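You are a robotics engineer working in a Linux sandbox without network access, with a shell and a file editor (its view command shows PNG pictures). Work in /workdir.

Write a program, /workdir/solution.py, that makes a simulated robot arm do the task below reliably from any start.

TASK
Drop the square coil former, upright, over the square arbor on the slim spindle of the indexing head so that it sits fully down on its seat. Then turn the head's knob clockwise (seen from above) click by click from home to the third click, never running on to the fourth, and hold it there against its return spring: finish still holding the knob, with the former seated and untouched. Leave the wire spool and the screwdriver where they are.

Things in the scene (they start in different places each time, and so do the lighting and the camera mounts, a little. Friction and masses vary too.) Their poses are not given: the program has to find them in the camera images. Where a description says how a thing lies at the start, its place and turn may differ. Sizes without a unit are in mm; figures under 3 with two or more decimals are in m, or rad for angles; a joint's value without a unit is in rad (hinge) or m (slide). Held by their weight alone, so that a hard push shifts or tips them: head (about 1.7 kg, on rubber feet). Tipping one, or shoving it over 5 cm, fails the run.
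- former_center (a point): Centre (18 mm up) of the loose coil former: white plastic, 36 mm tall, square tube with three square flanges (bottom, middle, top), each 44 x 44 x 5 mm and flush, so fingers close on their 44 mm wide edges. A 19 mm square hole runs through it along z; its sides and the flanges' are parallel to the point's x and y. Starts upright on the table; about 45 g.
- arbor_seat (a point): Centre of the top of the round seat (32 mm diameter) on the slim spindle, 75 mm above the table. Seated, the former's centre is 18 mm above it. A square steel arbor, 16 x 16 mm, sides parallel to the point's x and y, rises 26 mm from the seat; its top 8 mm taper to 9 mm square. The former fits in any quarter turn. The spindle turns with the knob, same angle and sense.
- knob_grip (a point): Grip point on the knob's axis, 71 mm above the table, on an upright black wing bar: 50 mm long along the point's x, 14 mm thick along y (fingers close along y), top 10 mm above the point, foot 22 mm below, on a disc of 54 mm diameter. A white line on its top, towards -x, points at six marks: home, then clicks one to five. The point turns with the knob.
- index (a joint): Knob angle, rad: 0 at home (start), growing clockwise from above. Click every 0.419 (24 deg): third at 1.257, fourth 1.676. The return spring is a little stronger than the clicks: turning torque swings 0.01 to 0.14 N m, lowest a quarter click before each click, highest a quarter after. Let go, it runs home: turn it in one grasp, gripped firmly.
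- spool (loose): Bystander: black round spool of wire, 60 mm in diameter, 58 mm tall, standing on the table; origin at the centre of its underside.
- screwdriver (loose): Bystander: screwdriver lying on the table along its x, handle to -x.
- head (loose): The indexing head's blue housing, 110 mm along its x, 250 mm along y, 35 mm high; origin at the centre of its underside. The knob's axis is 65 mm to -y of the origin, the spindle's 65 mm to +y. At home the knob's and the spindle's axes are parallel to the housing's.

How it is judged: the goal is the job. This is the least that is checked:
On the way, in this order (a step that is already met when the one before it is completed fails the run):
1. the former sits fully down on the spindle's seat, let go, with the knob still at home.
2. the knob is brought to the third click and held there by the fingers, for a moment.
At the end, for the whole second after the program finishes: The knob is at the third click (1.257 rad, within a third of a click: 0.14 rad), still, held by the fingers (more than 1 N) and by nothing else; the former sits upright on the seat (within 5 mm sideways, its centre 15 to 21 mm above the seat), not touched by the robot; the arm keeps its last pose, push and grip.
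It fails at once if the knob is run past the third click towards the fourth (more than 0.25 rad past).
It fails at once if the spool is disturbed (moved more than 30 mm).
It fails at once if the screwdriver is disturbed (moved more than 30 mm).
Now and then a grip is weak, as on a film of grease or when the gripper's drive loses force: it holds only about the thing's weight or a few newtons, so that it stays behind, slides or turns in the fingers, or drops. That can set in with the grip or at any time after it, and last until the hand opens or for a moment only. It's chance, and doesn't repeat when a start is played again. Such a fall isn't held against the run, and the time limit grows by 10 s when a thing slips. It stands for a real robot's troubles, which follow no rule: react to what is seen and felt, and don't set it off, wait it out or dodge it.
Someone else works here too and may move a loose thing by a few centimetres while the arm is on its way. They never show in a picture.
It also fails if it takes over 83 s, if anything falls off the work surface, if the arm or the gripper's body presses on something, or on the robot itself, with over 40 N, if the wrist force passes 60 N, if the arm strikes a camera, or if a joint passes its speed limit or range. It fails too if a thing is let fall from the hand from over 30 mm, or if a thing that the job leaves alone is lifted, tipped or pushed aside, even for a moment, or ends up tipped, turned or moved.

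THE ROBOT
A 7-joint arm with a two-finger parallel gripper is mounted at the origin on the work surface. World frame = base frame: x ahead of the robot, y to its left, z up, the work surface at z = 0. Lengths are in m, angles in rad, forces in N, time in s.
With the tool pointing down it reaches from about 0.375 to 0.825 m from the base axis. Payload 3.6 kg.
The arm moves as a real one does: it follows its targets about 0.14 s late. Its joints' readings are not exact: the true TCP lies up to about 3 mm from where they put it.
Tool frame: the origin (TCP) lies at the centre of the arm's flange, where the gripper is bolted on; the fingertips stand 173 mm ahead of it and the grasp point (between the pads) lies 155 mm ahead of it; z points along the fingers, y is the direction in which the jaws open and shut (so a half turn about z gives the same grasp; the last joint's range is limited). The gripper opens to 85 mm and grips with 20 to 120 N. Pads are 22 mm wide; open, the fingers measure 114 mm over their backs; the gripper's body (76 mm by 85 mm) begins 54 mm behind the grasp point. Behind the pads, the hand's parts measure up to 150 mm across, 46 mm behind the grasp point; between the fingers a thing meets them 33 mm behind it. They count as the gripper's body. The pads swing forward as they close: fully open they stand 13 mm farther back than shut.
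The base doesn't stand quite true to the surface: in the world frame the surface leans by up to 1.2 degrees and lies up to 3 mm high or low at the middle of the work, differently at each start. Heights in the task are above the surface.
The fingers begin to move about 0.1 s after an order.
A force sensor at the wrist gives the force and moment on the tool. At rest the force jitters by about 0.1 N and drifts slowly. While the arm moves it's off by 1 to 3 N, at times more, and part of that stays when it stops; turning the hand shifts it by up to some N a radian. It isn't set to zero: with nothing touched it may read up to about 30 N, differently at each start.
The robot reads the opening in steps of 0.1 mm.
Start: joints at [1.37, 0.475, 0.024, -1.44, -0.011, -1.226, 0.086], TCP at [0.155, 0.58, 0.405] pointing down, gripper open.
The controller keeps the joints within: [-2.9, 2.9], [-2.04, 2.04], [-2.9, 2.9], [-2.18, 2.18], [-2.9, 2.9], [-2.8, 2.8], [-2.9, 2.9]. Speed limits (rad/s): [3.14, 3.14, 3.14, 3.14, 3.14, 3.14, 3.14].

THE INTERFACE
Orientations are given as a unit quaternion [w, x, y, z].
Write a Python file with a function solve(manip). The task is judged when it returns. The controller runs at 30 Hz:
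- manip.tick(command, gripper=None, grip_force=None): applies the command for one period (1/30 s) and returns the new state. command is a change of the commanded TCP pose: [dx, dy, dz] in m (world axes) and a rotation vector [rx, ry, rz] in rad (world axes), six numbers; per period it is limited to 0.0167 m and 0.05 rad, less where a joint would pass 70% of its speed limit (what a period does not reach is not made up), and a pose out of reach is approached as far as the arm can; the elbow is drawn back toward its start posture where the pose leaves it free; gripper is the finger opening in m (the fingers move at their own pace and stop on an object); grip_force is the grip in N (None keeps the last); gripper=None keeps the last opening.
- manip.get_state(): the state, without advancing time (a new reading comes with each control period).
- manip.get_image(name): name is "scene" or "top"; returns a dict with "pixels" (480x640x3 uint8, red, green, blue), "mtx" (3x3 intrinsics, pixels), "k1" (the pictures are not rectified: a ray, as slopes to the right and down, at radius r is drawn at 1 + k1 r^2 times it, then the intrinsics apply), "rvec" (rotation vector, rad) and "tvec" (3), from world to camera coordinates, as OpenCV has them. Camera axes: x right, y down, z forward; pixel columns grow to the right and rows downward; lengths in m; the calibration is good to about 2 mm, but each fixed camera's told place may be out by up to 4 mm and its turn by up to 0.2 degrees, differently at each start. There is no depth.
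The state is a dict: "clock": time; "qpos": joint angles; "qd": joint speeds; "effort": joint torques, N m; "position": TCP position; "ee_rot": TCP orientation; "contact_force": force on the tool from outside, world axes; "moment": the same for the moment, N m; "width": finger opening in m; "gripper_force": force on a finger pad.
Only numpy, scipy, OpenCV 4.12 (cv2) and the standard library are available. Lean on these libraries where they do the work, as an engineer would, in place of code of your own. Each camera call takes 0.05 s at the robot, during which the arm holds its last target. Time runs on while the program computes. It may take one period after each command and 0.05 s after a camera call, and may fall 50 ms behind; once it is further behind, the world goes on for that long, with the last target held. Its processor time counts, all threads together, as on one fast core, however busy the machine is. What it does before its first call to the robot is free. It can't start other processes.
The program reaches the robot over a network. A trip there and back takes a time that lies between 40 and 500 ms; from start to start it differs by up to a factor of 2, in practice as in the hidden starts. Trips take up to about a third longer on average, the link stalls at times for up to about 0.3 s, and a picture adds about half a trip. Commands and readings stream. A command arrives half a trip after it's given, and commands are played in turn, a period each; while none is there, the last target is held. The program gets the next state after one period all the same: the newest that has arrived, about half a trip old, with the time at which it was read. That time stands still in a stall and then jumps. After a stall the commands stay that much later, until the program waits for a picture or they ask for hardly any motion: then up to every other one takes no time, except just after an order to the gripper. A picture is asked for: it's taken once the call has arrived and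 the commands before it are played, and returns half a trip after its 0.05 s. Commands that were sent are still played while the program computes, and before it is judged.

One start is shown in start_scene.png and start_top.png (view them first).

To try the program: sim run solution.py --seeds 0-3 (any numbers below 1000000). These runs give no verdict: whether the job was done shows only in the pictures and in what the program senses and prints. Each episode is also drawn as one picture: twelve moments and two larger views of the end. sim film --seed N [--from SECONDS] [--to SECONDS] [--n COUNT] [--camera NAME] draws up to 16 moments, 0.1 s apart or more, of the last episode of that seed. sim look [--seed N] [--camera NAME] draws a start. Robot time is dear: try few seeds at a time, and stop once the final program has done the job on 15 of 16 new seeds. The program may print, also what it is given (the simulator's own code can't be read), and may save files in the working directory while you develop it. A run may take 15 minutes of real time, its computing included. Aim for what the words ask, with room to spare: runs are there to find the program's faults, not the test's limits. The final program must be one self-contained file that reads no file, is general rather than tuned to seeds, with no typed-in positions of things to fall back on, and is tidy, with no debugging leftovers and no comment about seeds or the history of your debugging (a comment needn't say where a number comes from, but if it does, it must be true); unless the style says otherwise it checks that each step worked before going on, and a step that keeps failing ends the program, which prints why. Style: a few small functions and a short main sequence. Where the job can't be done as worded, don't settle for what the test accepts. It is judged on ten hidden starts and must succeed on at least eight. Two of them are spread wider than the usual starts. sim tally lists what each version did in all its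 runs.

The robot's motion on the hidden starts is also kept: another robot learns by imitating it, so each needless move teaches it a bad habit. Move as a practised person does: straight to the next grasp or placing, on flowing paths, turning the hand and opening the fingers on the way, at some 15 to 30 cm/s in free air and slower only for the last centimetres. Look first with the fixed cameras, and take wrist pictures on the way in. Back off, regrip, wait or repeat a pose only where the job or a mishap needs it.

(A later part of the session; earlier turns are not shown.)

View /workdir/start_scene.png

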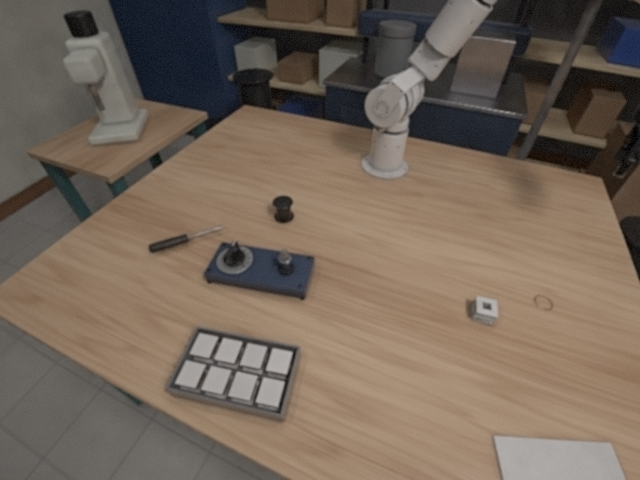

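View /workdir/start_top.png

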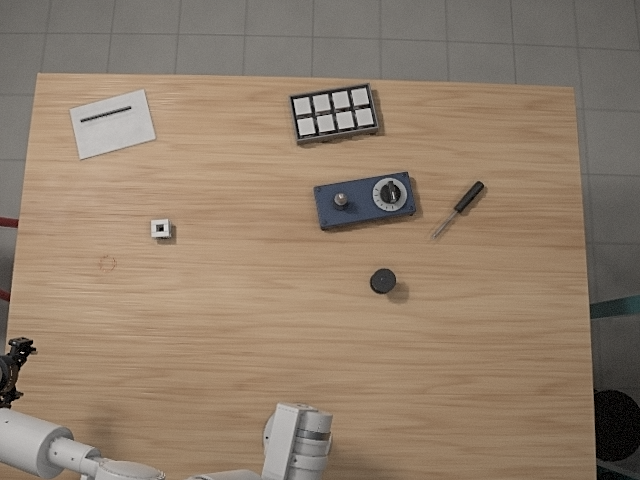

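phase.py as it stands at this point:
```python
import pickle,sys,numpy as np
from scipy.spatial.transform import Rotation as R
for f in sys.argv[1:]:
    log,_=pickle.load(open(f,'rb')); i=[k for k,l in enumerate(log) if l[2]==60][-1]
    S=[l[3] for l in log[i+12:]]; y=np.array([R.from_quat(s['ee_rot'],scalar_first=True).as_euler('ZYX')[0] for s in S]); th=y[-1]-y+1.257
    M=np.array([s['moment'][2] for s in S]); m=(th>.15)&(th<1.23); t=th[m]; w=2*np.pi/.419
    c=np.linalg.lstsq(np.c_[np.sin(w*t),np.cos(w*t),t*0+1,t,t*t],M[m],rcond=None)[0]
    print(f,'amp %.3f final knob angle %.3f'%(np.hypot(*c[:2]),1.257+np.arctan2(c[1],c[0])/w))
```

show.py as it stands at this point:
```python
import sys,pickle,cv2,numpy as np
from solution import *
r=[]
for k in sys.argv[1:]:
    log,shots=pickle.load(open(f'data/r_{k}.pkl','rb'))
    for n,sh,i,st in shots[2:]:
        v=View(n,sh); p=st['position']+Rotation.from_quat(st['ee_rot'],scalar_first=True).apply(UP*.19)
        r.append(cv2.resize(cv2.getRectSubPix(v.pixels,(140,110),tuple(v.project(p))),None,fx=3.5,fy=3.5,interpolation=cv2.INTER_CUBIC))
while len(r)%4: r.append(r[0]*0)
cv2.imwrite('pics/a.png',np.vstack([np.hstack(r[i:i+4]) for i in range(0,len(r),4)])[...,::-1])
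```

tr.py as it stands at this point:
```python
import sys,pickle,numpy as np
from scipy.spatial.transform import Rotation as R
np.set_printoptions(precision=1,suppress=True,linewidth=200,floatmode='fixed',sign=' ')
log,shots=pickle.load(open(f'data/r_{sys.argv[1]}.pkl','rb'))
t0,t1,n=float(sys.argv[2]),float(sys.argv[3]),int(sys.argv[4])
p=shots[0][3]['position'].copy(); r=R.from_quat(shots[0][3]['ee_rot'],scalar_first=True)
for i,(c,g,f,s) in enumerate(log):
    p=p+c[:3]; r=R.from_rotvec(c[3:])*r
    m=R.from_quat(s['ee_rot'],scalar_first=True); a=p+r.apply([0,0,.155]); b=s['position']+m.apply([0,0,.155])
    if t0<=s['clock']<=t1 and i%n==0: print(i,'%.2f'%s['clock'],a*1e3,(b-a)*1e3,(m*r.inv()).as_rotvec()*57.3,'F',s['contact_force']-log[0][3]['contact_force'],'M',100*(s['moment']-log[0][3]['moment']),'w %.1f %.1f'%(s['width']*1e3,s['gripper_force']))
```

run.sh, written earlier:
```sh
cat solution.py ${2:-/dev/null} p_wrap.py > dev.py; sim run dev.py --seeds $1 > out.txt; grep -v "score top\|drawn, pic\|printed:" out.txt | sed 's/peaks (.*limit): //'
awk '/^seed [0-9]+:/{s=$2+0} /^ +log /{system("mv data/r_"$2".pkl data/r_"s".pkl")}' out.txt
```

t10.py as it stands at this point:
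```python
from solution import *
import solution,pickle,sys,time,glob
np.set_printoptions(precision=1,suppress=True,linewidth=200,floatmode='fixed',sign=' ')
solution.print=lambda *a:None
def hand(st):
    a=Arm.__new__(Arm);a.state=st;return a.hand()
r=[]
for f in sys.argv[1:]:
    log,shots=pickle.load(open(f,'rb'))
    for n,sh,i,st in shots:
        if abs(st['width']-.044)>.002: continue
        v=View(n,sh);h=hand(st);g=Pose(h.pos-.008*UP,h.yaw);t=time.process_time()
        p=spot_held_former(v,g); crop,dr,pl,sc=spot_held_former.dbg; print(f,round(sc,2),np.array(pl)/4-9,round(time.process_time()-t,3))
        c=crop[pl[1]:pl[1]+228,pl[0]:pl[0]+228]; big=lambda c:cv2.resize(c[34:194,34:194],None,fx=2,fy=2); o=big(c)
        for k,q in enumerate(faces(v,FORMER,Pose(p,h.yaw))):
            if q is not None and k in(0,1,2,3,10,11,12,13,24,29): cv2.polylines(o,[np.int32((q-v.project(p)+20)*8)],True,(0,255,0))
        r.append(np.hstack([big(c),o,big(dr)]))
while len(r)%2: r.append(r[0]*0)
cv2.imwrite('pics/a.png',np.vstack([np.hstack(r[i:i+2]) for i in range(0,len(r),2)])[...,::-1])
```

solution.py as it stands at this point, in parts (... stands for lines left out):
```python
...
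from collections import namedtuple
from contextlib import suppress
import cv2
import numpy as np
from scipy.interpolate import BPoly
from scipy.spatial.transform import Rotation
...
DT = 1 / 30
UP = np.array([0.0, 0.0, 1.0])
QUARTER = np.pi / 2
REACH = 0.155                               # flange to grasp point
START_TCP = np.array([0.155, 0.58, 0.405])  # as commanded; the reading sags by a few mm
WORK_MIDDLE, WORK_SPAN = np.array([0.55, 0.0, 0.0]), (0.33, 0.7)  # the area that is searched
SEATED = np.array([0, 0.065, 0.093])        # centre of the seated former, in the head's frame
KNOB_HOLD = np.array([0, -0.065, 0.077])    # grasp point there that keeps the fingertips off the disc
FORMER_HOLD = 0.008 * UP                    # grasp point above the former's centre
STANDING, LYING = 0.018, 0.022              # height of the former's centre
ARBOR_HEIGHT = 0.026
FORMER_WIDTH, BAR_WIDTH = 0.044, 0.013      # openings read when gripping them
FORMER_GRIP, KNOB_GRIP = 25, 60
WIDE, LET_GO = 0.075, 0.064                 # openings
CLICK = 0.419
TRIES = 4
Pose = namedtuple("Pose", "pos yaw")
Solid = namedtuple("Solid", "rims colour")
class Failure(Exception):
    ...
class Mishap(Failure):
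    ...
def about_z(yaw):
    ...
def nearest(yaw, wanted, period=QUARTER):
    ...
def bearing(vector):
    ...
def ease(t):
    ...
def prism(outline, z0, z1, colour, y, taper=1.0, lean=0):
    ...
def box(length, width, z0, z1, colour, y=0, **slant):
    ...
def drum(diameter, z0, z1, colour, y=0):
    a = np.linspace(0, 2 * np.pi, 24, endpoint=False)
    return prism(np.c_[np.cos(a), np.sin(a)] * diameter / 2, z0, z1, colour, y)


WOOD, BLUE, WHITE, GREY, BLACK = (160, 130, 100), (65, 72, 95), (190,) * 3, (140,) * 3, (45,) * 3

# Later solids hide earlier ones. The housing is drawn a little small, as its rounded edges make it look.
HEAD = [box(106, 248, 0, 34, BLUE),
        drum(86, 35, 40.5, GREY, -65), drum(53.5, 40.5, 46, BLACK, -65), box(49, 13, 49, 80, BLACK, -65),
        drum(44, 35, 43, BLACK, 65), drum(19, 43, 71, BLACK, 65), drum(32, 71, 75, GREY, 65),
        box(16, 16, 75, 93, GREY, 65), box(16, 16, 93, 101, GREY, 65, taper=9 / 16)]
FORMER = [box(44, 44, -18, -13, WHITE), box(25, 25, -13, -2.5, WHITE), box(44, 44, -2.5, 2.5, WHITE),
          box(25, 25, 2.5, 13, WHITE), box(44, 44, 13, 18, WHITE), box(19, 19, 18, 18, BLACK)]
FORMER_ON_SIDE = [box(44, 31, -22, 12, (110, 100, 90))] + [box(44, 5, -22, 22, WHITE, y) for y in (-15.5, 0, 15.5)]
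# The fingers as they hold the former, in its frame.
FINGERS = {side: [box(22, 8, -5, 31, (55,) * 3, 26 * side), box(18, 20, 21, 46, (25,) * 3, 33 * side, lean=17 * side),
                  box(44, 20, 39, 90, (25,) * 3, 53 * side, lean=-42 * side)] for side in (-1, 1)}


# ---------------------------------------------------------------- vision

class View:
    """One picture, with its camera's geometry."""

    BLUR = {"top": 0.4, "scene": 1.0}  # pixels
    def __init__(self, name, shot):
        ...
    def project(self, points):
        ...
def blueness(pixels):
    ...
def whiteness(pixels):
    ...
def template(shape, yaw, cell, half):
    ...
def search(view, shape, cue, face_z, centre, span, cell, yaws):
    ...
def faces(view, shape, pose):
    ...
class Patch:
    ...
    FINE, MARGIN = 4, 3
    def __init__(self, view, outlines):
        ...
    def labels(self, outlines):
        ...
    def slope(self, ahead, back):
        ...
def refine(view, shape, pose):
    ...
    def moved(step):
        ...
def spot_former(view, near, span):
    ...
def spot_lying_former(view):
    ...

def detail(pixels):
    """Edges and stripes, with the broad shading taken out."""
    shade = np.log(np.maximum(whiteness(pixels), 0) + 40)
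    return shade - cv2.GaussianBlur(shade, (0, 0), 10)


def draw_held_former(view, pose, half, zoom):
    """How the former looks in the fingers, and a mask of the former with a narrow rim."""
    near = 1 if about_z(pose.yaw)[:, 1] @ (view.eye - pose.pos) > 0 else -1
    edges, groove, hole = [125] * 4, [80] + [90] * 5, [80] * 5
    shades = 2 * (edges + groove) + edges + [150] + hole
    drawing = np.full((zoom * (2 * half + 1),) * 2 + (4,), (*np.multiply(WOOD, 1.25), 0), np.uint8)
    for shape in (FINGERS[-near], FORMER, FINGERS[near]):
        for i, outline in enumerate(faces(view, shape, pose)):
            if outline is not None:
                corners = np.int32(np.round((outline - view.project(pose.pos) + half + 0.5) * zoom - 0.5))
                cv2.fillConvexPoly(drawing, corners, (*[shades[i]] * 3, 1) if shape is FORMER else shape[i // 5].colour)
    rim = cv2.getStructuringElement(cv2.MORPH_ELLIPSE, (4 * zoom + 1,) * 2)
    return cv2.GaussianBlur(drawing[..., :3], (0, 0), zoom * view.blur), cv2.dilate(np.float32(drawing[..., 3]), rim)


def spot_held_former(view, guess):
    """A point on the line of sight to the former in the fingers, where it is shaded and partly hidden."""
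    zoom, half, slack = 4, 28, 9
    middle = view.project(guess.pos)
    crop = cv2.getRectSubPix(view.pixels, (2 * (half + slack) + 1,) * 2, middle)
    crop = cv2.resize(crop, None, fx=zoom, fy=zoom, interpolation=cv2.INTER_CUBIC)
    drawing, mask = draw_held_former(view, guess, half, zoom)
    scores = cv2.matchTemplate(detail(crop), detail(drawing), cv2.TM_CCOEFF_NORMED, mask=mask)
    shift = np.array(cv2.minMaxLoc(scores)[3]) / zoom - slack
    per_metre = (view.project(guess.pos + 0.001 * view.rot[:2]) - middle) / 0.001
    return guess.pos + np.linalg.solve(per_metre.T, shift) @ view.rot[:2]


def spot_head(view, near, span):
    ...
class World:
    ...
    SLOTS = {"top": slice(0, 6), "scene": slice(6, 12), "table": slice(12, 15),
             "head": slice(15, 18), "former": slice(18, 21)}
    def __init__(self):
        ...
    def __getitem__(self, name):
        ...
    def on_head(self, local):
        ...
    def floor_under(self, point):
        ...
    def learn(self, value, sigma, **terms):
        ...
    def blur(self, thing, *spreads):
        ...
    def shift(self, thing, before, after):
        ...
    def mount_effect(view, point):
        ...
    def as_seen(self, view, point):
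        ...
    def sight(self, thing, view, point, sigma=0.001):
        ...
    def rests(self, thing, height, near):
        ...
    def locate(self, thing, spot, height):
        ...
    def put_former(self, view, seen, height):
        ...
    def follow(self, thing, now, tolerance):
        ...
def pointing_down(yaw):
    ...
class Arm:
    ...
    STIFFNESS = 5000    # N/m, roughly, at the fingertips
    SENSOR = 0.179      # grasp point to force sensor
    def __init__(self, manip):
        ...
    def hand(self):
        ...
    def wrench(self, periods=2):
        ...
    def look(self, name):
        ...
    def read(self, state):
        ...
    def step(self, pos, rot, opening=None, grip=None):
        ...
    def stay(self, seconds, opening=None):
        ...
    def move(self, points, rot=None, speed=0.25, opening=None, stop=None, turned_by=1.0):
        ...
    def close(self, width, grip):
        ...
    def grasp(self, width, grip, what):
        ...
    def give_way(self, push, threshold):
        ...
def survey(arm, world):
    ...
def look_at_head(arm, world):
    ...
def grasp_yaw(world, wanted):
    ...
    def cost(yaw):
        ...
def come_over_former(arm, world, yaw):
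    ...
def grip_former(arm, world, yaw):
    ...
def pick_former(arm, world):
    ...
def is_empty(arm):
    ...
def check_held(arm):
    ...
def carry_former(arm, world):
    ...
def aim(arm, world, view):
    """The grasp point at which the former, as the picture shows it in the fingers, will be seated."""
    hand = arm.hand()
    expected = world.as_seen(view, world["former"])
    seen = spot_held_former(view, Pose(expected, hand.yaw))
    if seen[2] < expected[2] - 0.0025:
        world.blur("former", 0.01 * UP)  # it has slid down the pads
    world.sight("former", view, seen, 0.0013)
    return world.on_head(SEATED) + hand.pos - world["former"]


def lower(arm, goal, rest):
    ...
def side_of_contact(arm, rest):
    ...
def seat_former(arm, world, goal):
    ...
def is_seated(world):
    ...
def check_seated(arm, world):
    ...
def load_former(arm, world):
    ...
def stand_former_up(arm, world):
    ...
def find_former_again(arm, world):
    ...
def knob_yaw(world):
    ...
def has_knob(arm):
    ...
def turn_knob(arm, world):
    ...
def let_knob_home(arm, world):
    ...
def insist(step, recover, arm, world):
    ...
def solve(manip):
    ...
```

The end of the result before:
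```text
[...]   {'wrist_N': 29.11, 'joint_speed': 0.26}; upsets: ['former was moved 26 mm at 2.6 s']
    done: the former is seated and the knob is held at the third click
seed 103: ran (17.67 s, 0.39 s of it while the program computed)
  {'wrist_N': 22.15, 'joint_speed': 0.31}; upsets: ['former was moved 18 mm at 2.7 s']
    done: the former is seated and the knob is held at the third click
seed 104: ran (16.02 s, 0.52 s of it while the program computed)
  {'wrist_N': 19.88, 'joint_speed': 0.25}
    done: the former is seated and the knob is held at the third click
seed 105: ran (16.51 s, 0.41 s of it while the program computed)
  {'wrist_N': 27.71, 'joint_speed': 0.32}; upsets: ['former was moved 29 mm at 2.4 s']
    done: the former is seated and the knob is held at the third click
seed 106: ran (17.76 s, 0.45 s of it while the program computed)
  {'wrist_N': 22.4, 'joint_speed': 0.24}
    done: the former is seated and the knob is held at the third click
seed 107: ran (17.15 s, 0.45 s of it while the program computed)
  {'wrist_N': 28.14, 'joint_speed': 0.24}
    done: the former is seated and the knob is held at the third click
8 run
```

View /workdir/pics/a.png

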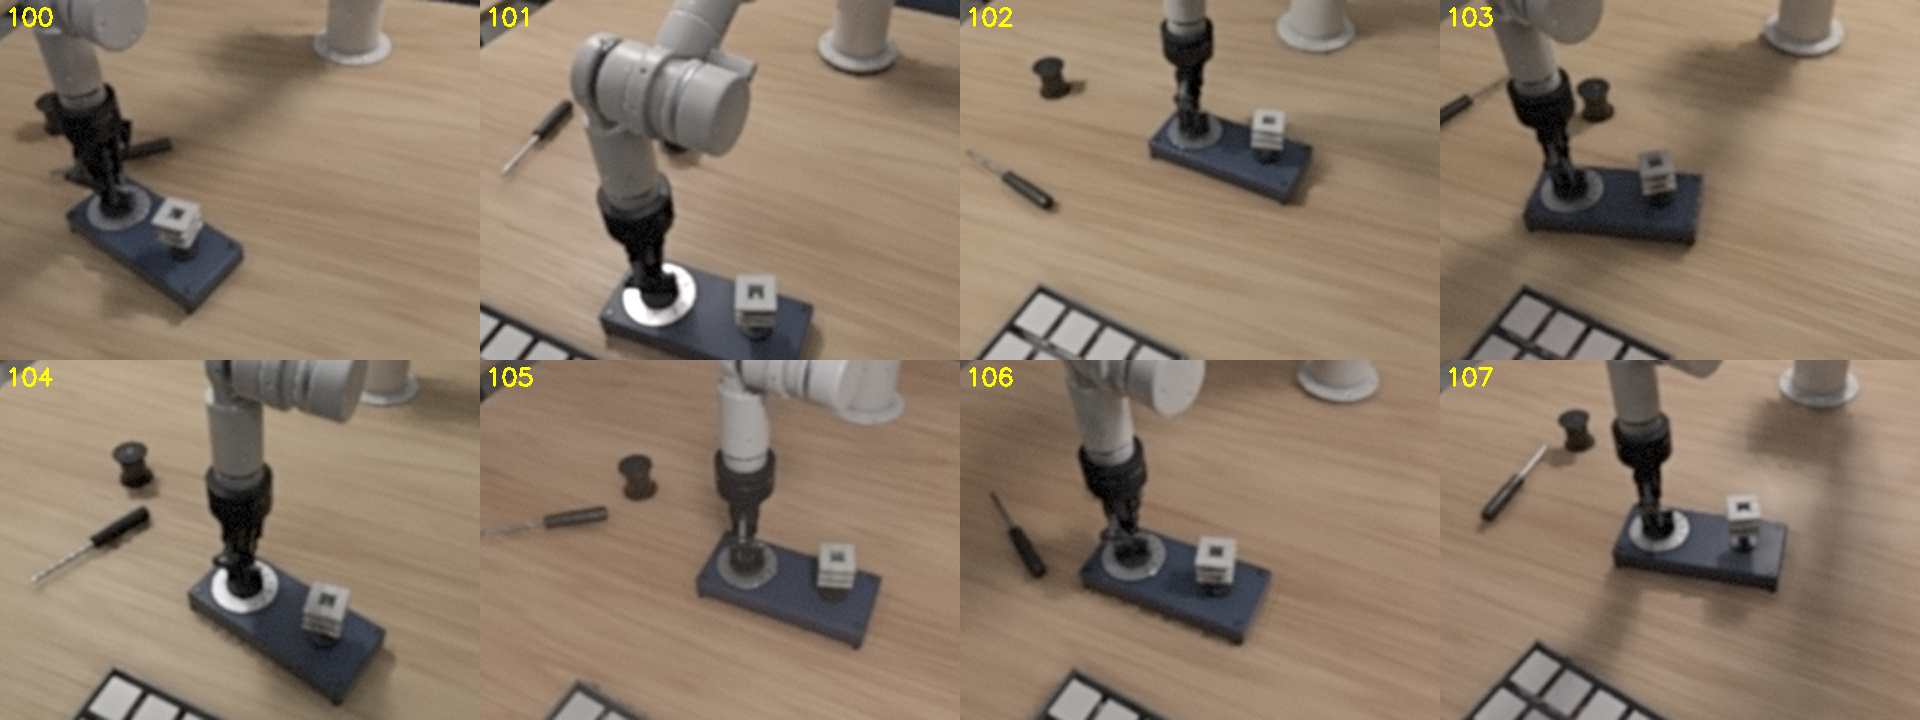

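```bash
cd /workdir; for s in 17 28; do bash run.sh $s >/dev/null; grep -v "drawn\|printed" out.txt | sed 's/peaks (.*limit): //'; done; python3 phase.py data/r_17.pkl data/r_28.pkl; python3 show.py 17 28
```

View /workdir/pics/a.png

```text
seed 17: ran (23.87 s, 0.49 s of it while the program computed)
  {'wrist_N': 22.04, 'joint_speed': 0.25}
    head score top 0.89
    head score scene 0.89
    former score top 0.9
    former score scene 0.88
    [ -0.4468  -3.5267   5.2168 701.572  -93.9431  -1.6339 547.6844 230.8039  18.9021] {'head': -0.0927520989249899, 'former': 1.3356164671500146}
    former score scene 0.88
    follow former [ 0.1688 -0.2102  0.    ] -0.011003944753531059
    head score scene 0.8
    follow head [-0.5547 -0.0687  0.    ] 0.002061666469836465
    held score 0.53 [ 1.5 -2. ]
    aim [-3.3866  1.7681  2.4971]
    lower 10.1 75 [ 0.4835 -0.4689 25.0049] [-0.3405  0.9778 19.9967] True
    the former landed on the arbor's tip: shifting it
    contact [-1.7326  1.329  21.5375  0.2068  0.3872 -0.0264] [-1.489  -3.0498  0.    ]
    lower 13.2 68 [ 1.0465 -0.4945 25.6394] [-0.2737  0.953  20.2113] True
    the former landed on the arbor's tip: shifting it
    contact [-0.8521  1.0937 20.3466  0.301   0.2102 -0.0161] [-1.7477  3.7732  0.    ]
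    lower 16.4 71 [-2.1493 -0.3292  4.3582] [-0.2361  0.1895  0.3742] True
    head score scene 0.85
    follow head [-0.1319  0.5864  0.    ] -0.004467950066010376
    former score scene 0.84
    seated [-0.0616 -0.1799  0.    ]
    former score scene 0.84
    knob 0.012825 64.57320928573608 1.25531379927993 [-0.5285  0.6317 21.2746  0.5866 -0.2372 -0.5223] [-0.0462  0.1561  1.6364]
    done: the former is seated and the knob is held at the third click
    log 96496
1 run
seed 28: ran (17.64 s, 0.6 s of it while the program computed)
  {'wrist_N': 24.06, 'joint_speed': 0.25}
    head score top 0.92
    head score scene 0.88
    former score top 0.9
    former score scene 0.76
    [  0.218    8.6564  -4.653  679.5826  90.8518   1.1584 346.0284 306.4749  14.8292] {'head': -0.3220081591770303, 'former': 0.8022034330879455}
    former score scene 0.75
    follow former [-0.2887 -0.3608  0.    ] 0.0185524268017645
    head score scene 0.81
    follow head [-0.3533  0.625   0.    ] 0.0012569211273729675
    held score 0.45 [1.5  1.75]
    aim [ 1.0846  3.033  -2.0411]
    lower 10.2 63 [-0.3252 -0.6171  4.7656] [ 0.1375 -0.387  -0.0194] False
    head score scene 0.85
    follow head [0.501  0.4932 0.    ] -0.004647745716735652
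    former score scene 0.83
    seated [ 1.4617 -1.1667  0.    ]
    former score scene 0.83
    knob 0.012825 64.0163791179657 1.2494146576864662 [-1.0735 -1.0666 23.7401  0.0244  0.4702 -0.0863] [ 1.3207 -0.3724  1.8251]
    done: the former is seated and the knob is held at the third click
    log 409892
1 run
data/r_17.pkl amp 0.050 final knob angle 1.251
data/r_28.pkl amp 0.051 final knob angle 1.241
```

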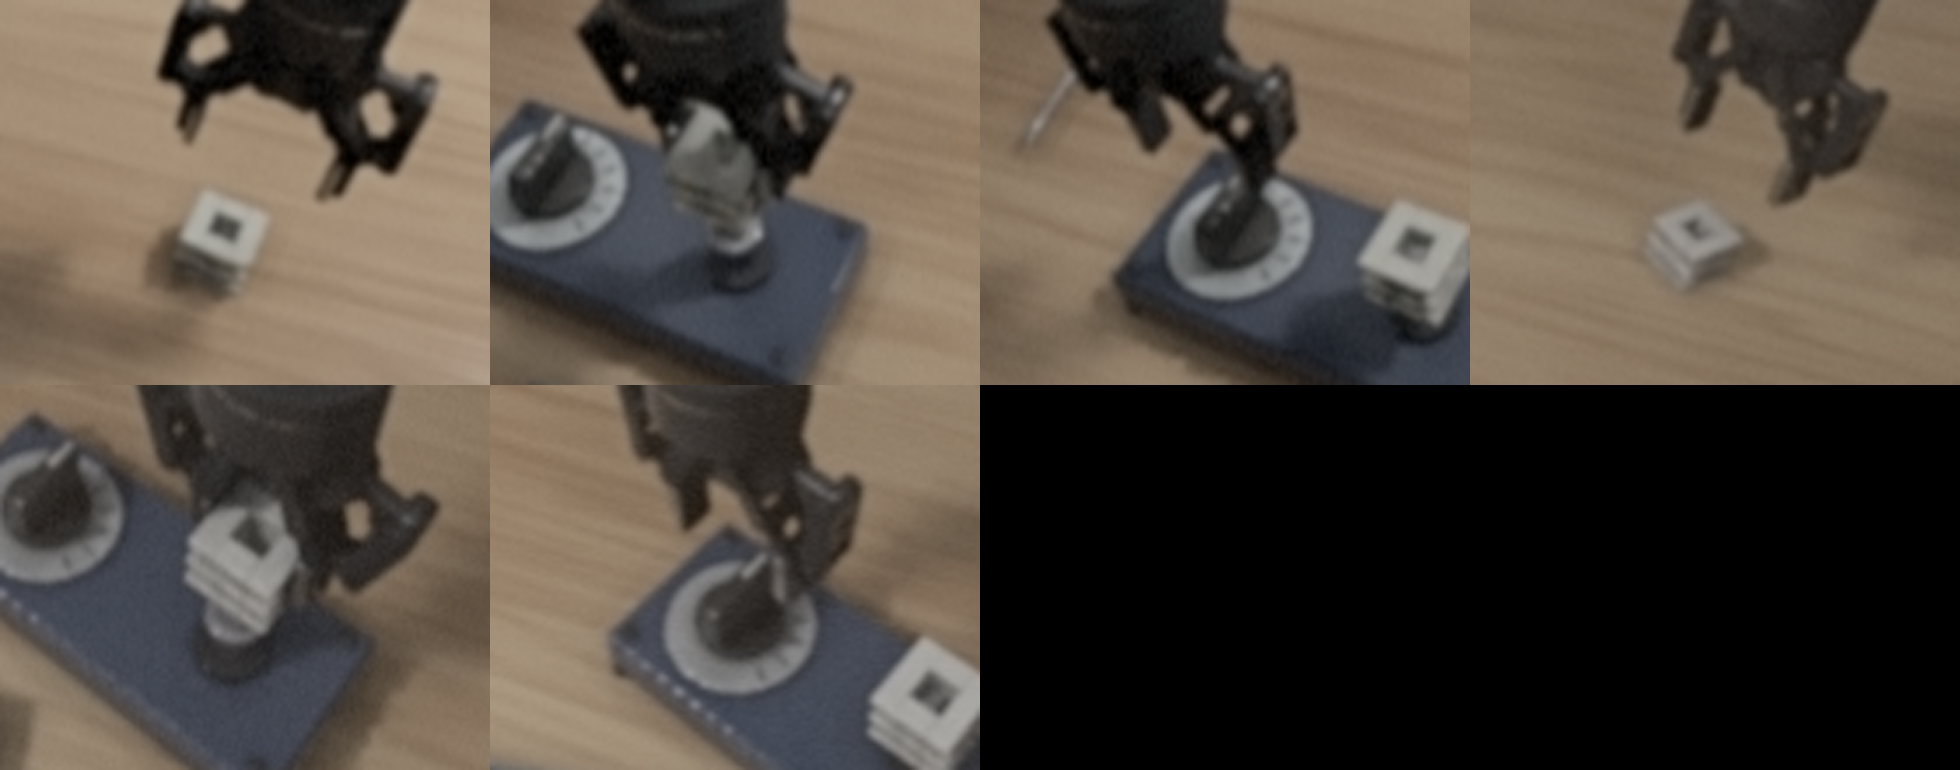

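```bash
cd /workdir; cp data/r_17.pkl data/r_28.pkl old/; python3 tr.py 17 7.4 10.2 4;python3 tr.py 17 11 13.3 4; python3 - <<'E'
s=open('src.py').read()
def rep(a,b):
    global s
    assert a in s,a
    s=s.replace(a,b)
rep("def draw_held_former(view, pose, half, zoom):","""def close_up(view, point, half, zoom):
    crop = cv2.getRectSubPix(view.pixels, (2 * half + 1,) * 2, view.project(point))
    return cv2.resize(crop, None, fx=zoom, fy=zoom, interpolation=cv2.INTER_CUBIC)


def draw_held_former(view, pose, half, zoom):""")
rep('"""How the former looks in the fingers, and a mask','"""The former and the hand drawn into a picture without them, and a mask')
rep("    drawing = np.full((zoom * (2 * half + 1),) * 2 + (4,), (*np.multiply(WOOD, 1.25), 0), np.uint8)\n","    drawing = np.pad(close_up(view, pose.pos, half, zoom), ((0, 0), (0, 0), (0, 1)))\n")
rep("FINGERS[near]):","FINGERS[near], PALM):")
rep("for side in (-1, 1)}\n","for side in (-1, 1)}\nPALM = [drum(72, 86, 150, (25,) * 3)]\n")
rep("# The fingers as they hold the former, in its frame.","# The hand as it holds the former, in the former's frame.")
rep("spot_held_former(view, guess)","spot_held_former(view, backdrop, guess)")
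rep("""    middle = view.project(guess.pos)
    crop = cv2.getRectSubPix(view.pixels, (2 * (half + slack) + 1,) * 2, middle)
    crop = cv2.resize(crop, None, fx=zoom, fy=zoom, interpolation=cv2.INTER_CUBIC)
    drawing, mask = draw_held_former(view,""","""    crop = close_up(view, guess.pos, half + slack, zoom)
    drawing, mask = draw_held_former(backdrop,""")
rep("- middle) / 0.001\n","- view.project(guess.pos)) / 0.001\n    spot_held_former.dbg = crop, drawing, cv2.minMaxLoc(scores)[3], scores.max()  # DBG\n")
rep("spot_held_former(view, Pose","spot_held_former(view, world.scene, Pose")
open('src.py','w').write(s)
s=open('t10.py').read()
s=s.replace("from solution import *","from src import *\nimport src;src.print=lambda *a:0").replace("p=spot_held_former(v,g);","p=spot_held_former(v,View('scene',shots[1][1]),g); print(v.project(solution.spot_held_former(v,g))-v.project(g.pos),end=' ');").replace("[big(c),o,big(dr)]","[o,big(dr)]").replace("%2","%3").replace("i+2","i+3").replace("len(r),2","len(r),3")
open('t10.py','w').write(s)
E
python3 t10.py old/r_?.pkl old/r_1[2345789].pkl old/r_2?.pkl
```

View /workdir/pics/a.png

```text
180 7.64 [708.9 -28.7 142.5] [-0.8  3.8  2.9] [-0.2 -0.1  0.5] F [ 1.6 -0.7 -0.2] M [  8.9 -17.2  20.8] w 43.6 25.6
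184 7.78 [710.1 -29.2 139.4] [-2.0  2.2  5.9] [-0.2 -0.1  0.3] F [ 1.1 -0.7 -0.4] M [  9.0 -17.8  20.8] w 43.6 25.6
188 7.90 [710.6 -29.4 132.8] [-2.1  0.3 12.4] [-0.3 -0.1  0.1] F [ 1.5 -0.9 -0.3] M [  8.4 -18.0  19.4] w 43.6 25.6
192 8.04 [710.8 -29.5 126.1] [-1.4 -1.3 16.7] [-0.3 -0.1  0.0] F [ 1.5 -0.7 -0.0] M [  9.1 -16.6  20.3] w 43.6 25.6
196 8.18 [710.8 -29.5 122.4] [ 1.1 -1.6 16.1] [-0.3 -0.3  0.0] F [ 2.3 -1.2  0.1] M [  9.1 -20.2  21.2] w 43.6 25.6
200 8.31 [710.8 -29.5 120.1] [ 0.7 -1.6 11.1] [-0.3 -0.2  0.0] F [ 1.7 -0.9 -0.4] M [ 10.6 -17.1  20.5] w 43.6 25.6
204 8.44 [710.7 -29.5 118.0] [ 0.3 -1.6  8.4] [-0.3 -0.2  0.0] F [ 0.8 -0.6 -0.9] M [  9.8 -17.6  20.2] w 43.6 25.6
208 8.57 [710.6 -29.4 115.8] [ 0.2 -1.7  7.7] [-0.3 -0.1  0.0] F [ 1.1 -0.9 -0.5] M [ 10.6 -17.6  20.8] w 43.6 25.6
212 8.71 [710.5 -29.4 113.7] [ 0.2 -1.7  8.6] [-0.3 -0.1  0.0] F [ 1.7 -0.1  6.9] M [ 19.6 -12.9  19.8] w 43.6 26.2
216 8.83 [710.5 -29.4 119.0] [ 0.1 -1.7  2.9] [-0.3 -0.2  0.0] F [  0.9   0.3  13.7] M [26.5 -5.0 19.4] w 43.6 26.7
220 8.97 [710.5 -29.3 118.7] [ 0.4 -1.8  2.9] [-0.3 -0.2 -0.1] F [-0.8  0.5 19.0] M [ 31.7  35.7  18.7] w 43.6 27.2
224 9.11 [710.4 -29.3 118.6] [ 0.3 -1.8  2.9] [-0.4 -0.1 -0.1] F [  1.9   0.2  19.0] M [ 29.6 -12.9  20.1] w 43.6 27.2
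228 9.24 [710.4 -29.3 118.6] [ 0.3 -1.8  2.9] [-0.4 -0.1 -0.1] F [  1.9   0.4  19.6] M [29.3 -9.4 19.4] w 43.6 27.2
232 9.37 [710.4 -29.3 118.5] [ 0.3 -1.8  2.9] [-0.4 -0.1 -0.1] F [  0.9   0.7  20.2] M [ 29.8   5.7  18.9] w 43.6 27.3
236 9.50 [710.4 -29.3 118.5] [ 0.4 -1.8  2.9] [-0.4 -0.1 -0.1] F [  0.1   0.5  21.3] M [ 31.0  18.8  18.9] w 43.6 27.4
240 9.64 [710.3 -29.2 118.5] [ 0.6 -1.9  2.9] [-0.4 -0.1 -0.1] F [-0.5  0.6 20.4] M [ 30.7  34.5  19.1] w 43.6 27.4
244 9.77 [710.2 -29.2 118.5] [ 0.7 -2.0  2.9] [-0.4 -0.1 -0.1] F [-0.3  0.6 20.5] M [ 31.1  30.9  19.2] w 43.6 27.4
248 9.91 [710.1 -29.1 118.5] [ 0.7 -2.0  2.9] [-0.4 -0.1 -0.1] F [  0.7   0.2  20.1] M [ 28.6  13.1  19.2] w 43.6 27.4
252 10.03 [710.1 -29.1 118.5] [ 0.6 -2.0  2.9] [-0.4 -0.1 -0.1] F [  1.1   0.2  19.6] M [26.3 -3.7 19.1] w 43.6 27.3
256 10.18 [710.1 -29.1 120.2] [ 0.6 -2.0  1.3] [-0.4 -0.1 -0.1] F [ 1.8 -0.4 19.2] M [ 24.0 -13.3  19.6] w 43.6 27.3
284 11.11 [709.2 -34.5 126.3] [-1.0 -1.5  3.9] [-0.3 -0.0  0.0] F [ 1.4 -0.8 -0.4] M [ 10.0 -17.3  20.5] w 43.6 25.6
288 11.23 [709.2 -34.5 122.2] [-0.7 -1.4  8.5] [-0.3 -0.0  0.0] F [ 1.5 -1.0 -0.4] M [ 10.3 -17.7  19.7] w 43.6 25.6
292 11.38 [709.2 -34.5 119.7] [-0.4 -1.5 11.0] [-0.3 -0.1  0.1] F [ 1.1 -1.2 -0.5] M [ 10.3 -15.8  21.0] w 43.6 25.6
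296 11.50 [709.2 -34.5 117.5] [ 1.7 -1.5 13.0] [-0.3 -0.5  0.0] F [ 1.2 -0.7 -0.0] M [ 10.1 -19.2  19.8] w 43.6 25.6
300 11.64 [709.1 -34.5 115.4] [ 1.2 -1.5 11.6] [-0.3 -0.5  0.0] F [ 0.8 -1.6 -0.5] M [ 11.0 -17.2  19.8] w 43.6 25.6
304 11.76 [709.0 -34.5 113.3] [ 0.6 -1.6 10.0] [-0.3 -0.3  0.0] F [ 1.5 -0.6 -0.4] M [ 10.6 -16.2  21.2] w 43.6 25.6
308 11.91 [708.9 -34.5 119.0] [ 0.6 -1.6  2.7] [-0.3 -0.3  0.1] F [  1.6   0.1  11.9] M [ 34.5 -10.5  20.6] w 43.6 26.6
312 12.04 [708.9 -34.5 118.4] [ 0.7 -1.7  2.8] [-0.3 -0.3  0.1] F [-0.1  0.3 20.1] M [ 46.9  24.1  20.9] w 43.6 27.4
316 12.18 [708.9 -34.4 118.3] [ 0.7 -1.7  2.9] [-0.3 -0.3  0.1] F [  1.6   0.1  19.0] M [ 37.7 -12.4  20.2] w 43.6 27.4
320 12.31 [708.9 -34.4 118.2] [ 0.7 -1.7  2.9] [-0.3 -0.2  0.1] F [  2.1   0.1  19.1] M [ 37.5 -12.8  20.0] w 43.6 27.4
324 12.43 [708.9 -34.4 118.2] [ 0.7 -1.7  2.9] [-0.3 -0.2  0.1] F [  1.7   0.3  19.2] M [ 36.7 -10.5  20.3] w 43.6 27.4
328 12.57 [708.9 -34.4 118.2] [ 0.7 -1.7  2.9] [-0.3 -0.2  0.1] F [  1.7   0.1  19.7] M [37.3 -8.8 19.8] w 43.6 27.4
332 12.71 [708.9 -34.4 118.2] [ 0.7 -1.7  2.9] [-0.3 -0.2  0.1] F [ 1.8 -0.0 19.5] M [37.3 -9.4 20.1] w 43.6 27.4
336 12.84 [708.9 -34.4 118.2] [ 0.7 -1.7  2.9] [-0.3 -0.2  0.1] F [  1.6   0.2  19.6] M [38.0 -8.5 19.8] w 43.6 27.4
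340 12.97 [708.9 -34.4 118.2] [ 0.7 -1.7  2.9] [-0.3 -0.2  0.1] F [  1.6   0.0  19.6] M [38.4 -8.7 20.4] w 43.6 27.4
344 13.10 [708.9 -34.4 118.2] [ 0.7 -1.7  2.9] [-0.3 -0.2  0.1] F [  1.6   0.5  19.8] M [38.2 -9.2 19.6] w 43.6 27.4
348 13.24 [708.9 -34.4 118.4] [ 0.7 -1.7  2.7] [-0.3 -0.2  0.1] F [  1.6   0.3  19.9] M [38.6 -8.6 20.1] w 43.6 27.4
[-0.0  1.0] old/r_1.pkl 0.72 [ 0.0  1.0] 0.04
[ 0.8 -0.5] old/r_2.pkl 0.68 [ 0.5 -0.5] 0.038
[ 0.8 -0.2] old/r_3.pkl 0.67 [ 0.8  0.0] 0.033
[ 0.7 -2.8] old/r_4.pkl 0.73 [ 0.8 -2.5] 0.036
[-1.0 -0.5] old/r_5.pkl 0.76 [-1.0 -0.5] 0.036
[-0.2 -0.7] old/r_6.pkl 0.85 [-0.2 -0.8] 0.036
[-1.3 -2.0] old/r_7.pkl 0.79 [-1.2 -2.0] 0.035
[ 0.3  0.0] old/r_8.pkl 0.72 [ 0.2  0.0] 0.034
[ 1.2  0.0] old/r_12.pkl 0.67 [ 1.2  0.0] 0.036
[ 0.5 -1.5] old/r_13.pkl 0.72 [ 0.5 -1.5] 0.034
[ 1.5  0.0] old/r_14.pkl 0.68 [ 1.5  0.0] 0.038
[-0.5 -0.7] old/r_15.pkl 0.54 [-0.5 -0.8] 0.035
[ 0.0 -2.3] old/r_17.pkl 0.46 [-1.5  1.0] 0.036
[ 2.2 -1.3] old/r_18.pkl 0.82 [ 2.2 -1.2] 0.035
[ 1.5 -1.5] old/r_19.pkl 0.72 [ 1.5 -1.5] 0.034
[-0.8 -0.5] old/r_20.pkl 0.85 [-0.8 -0.5] 0.034
[ 0.2 -1.7] old/r_21.pkl 0.72 [ 0.2 -1.8] 0.034
[ 1.5  1.0] old/r_28.pkl 0.56 [ 1.5  0.8] 0.035
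```

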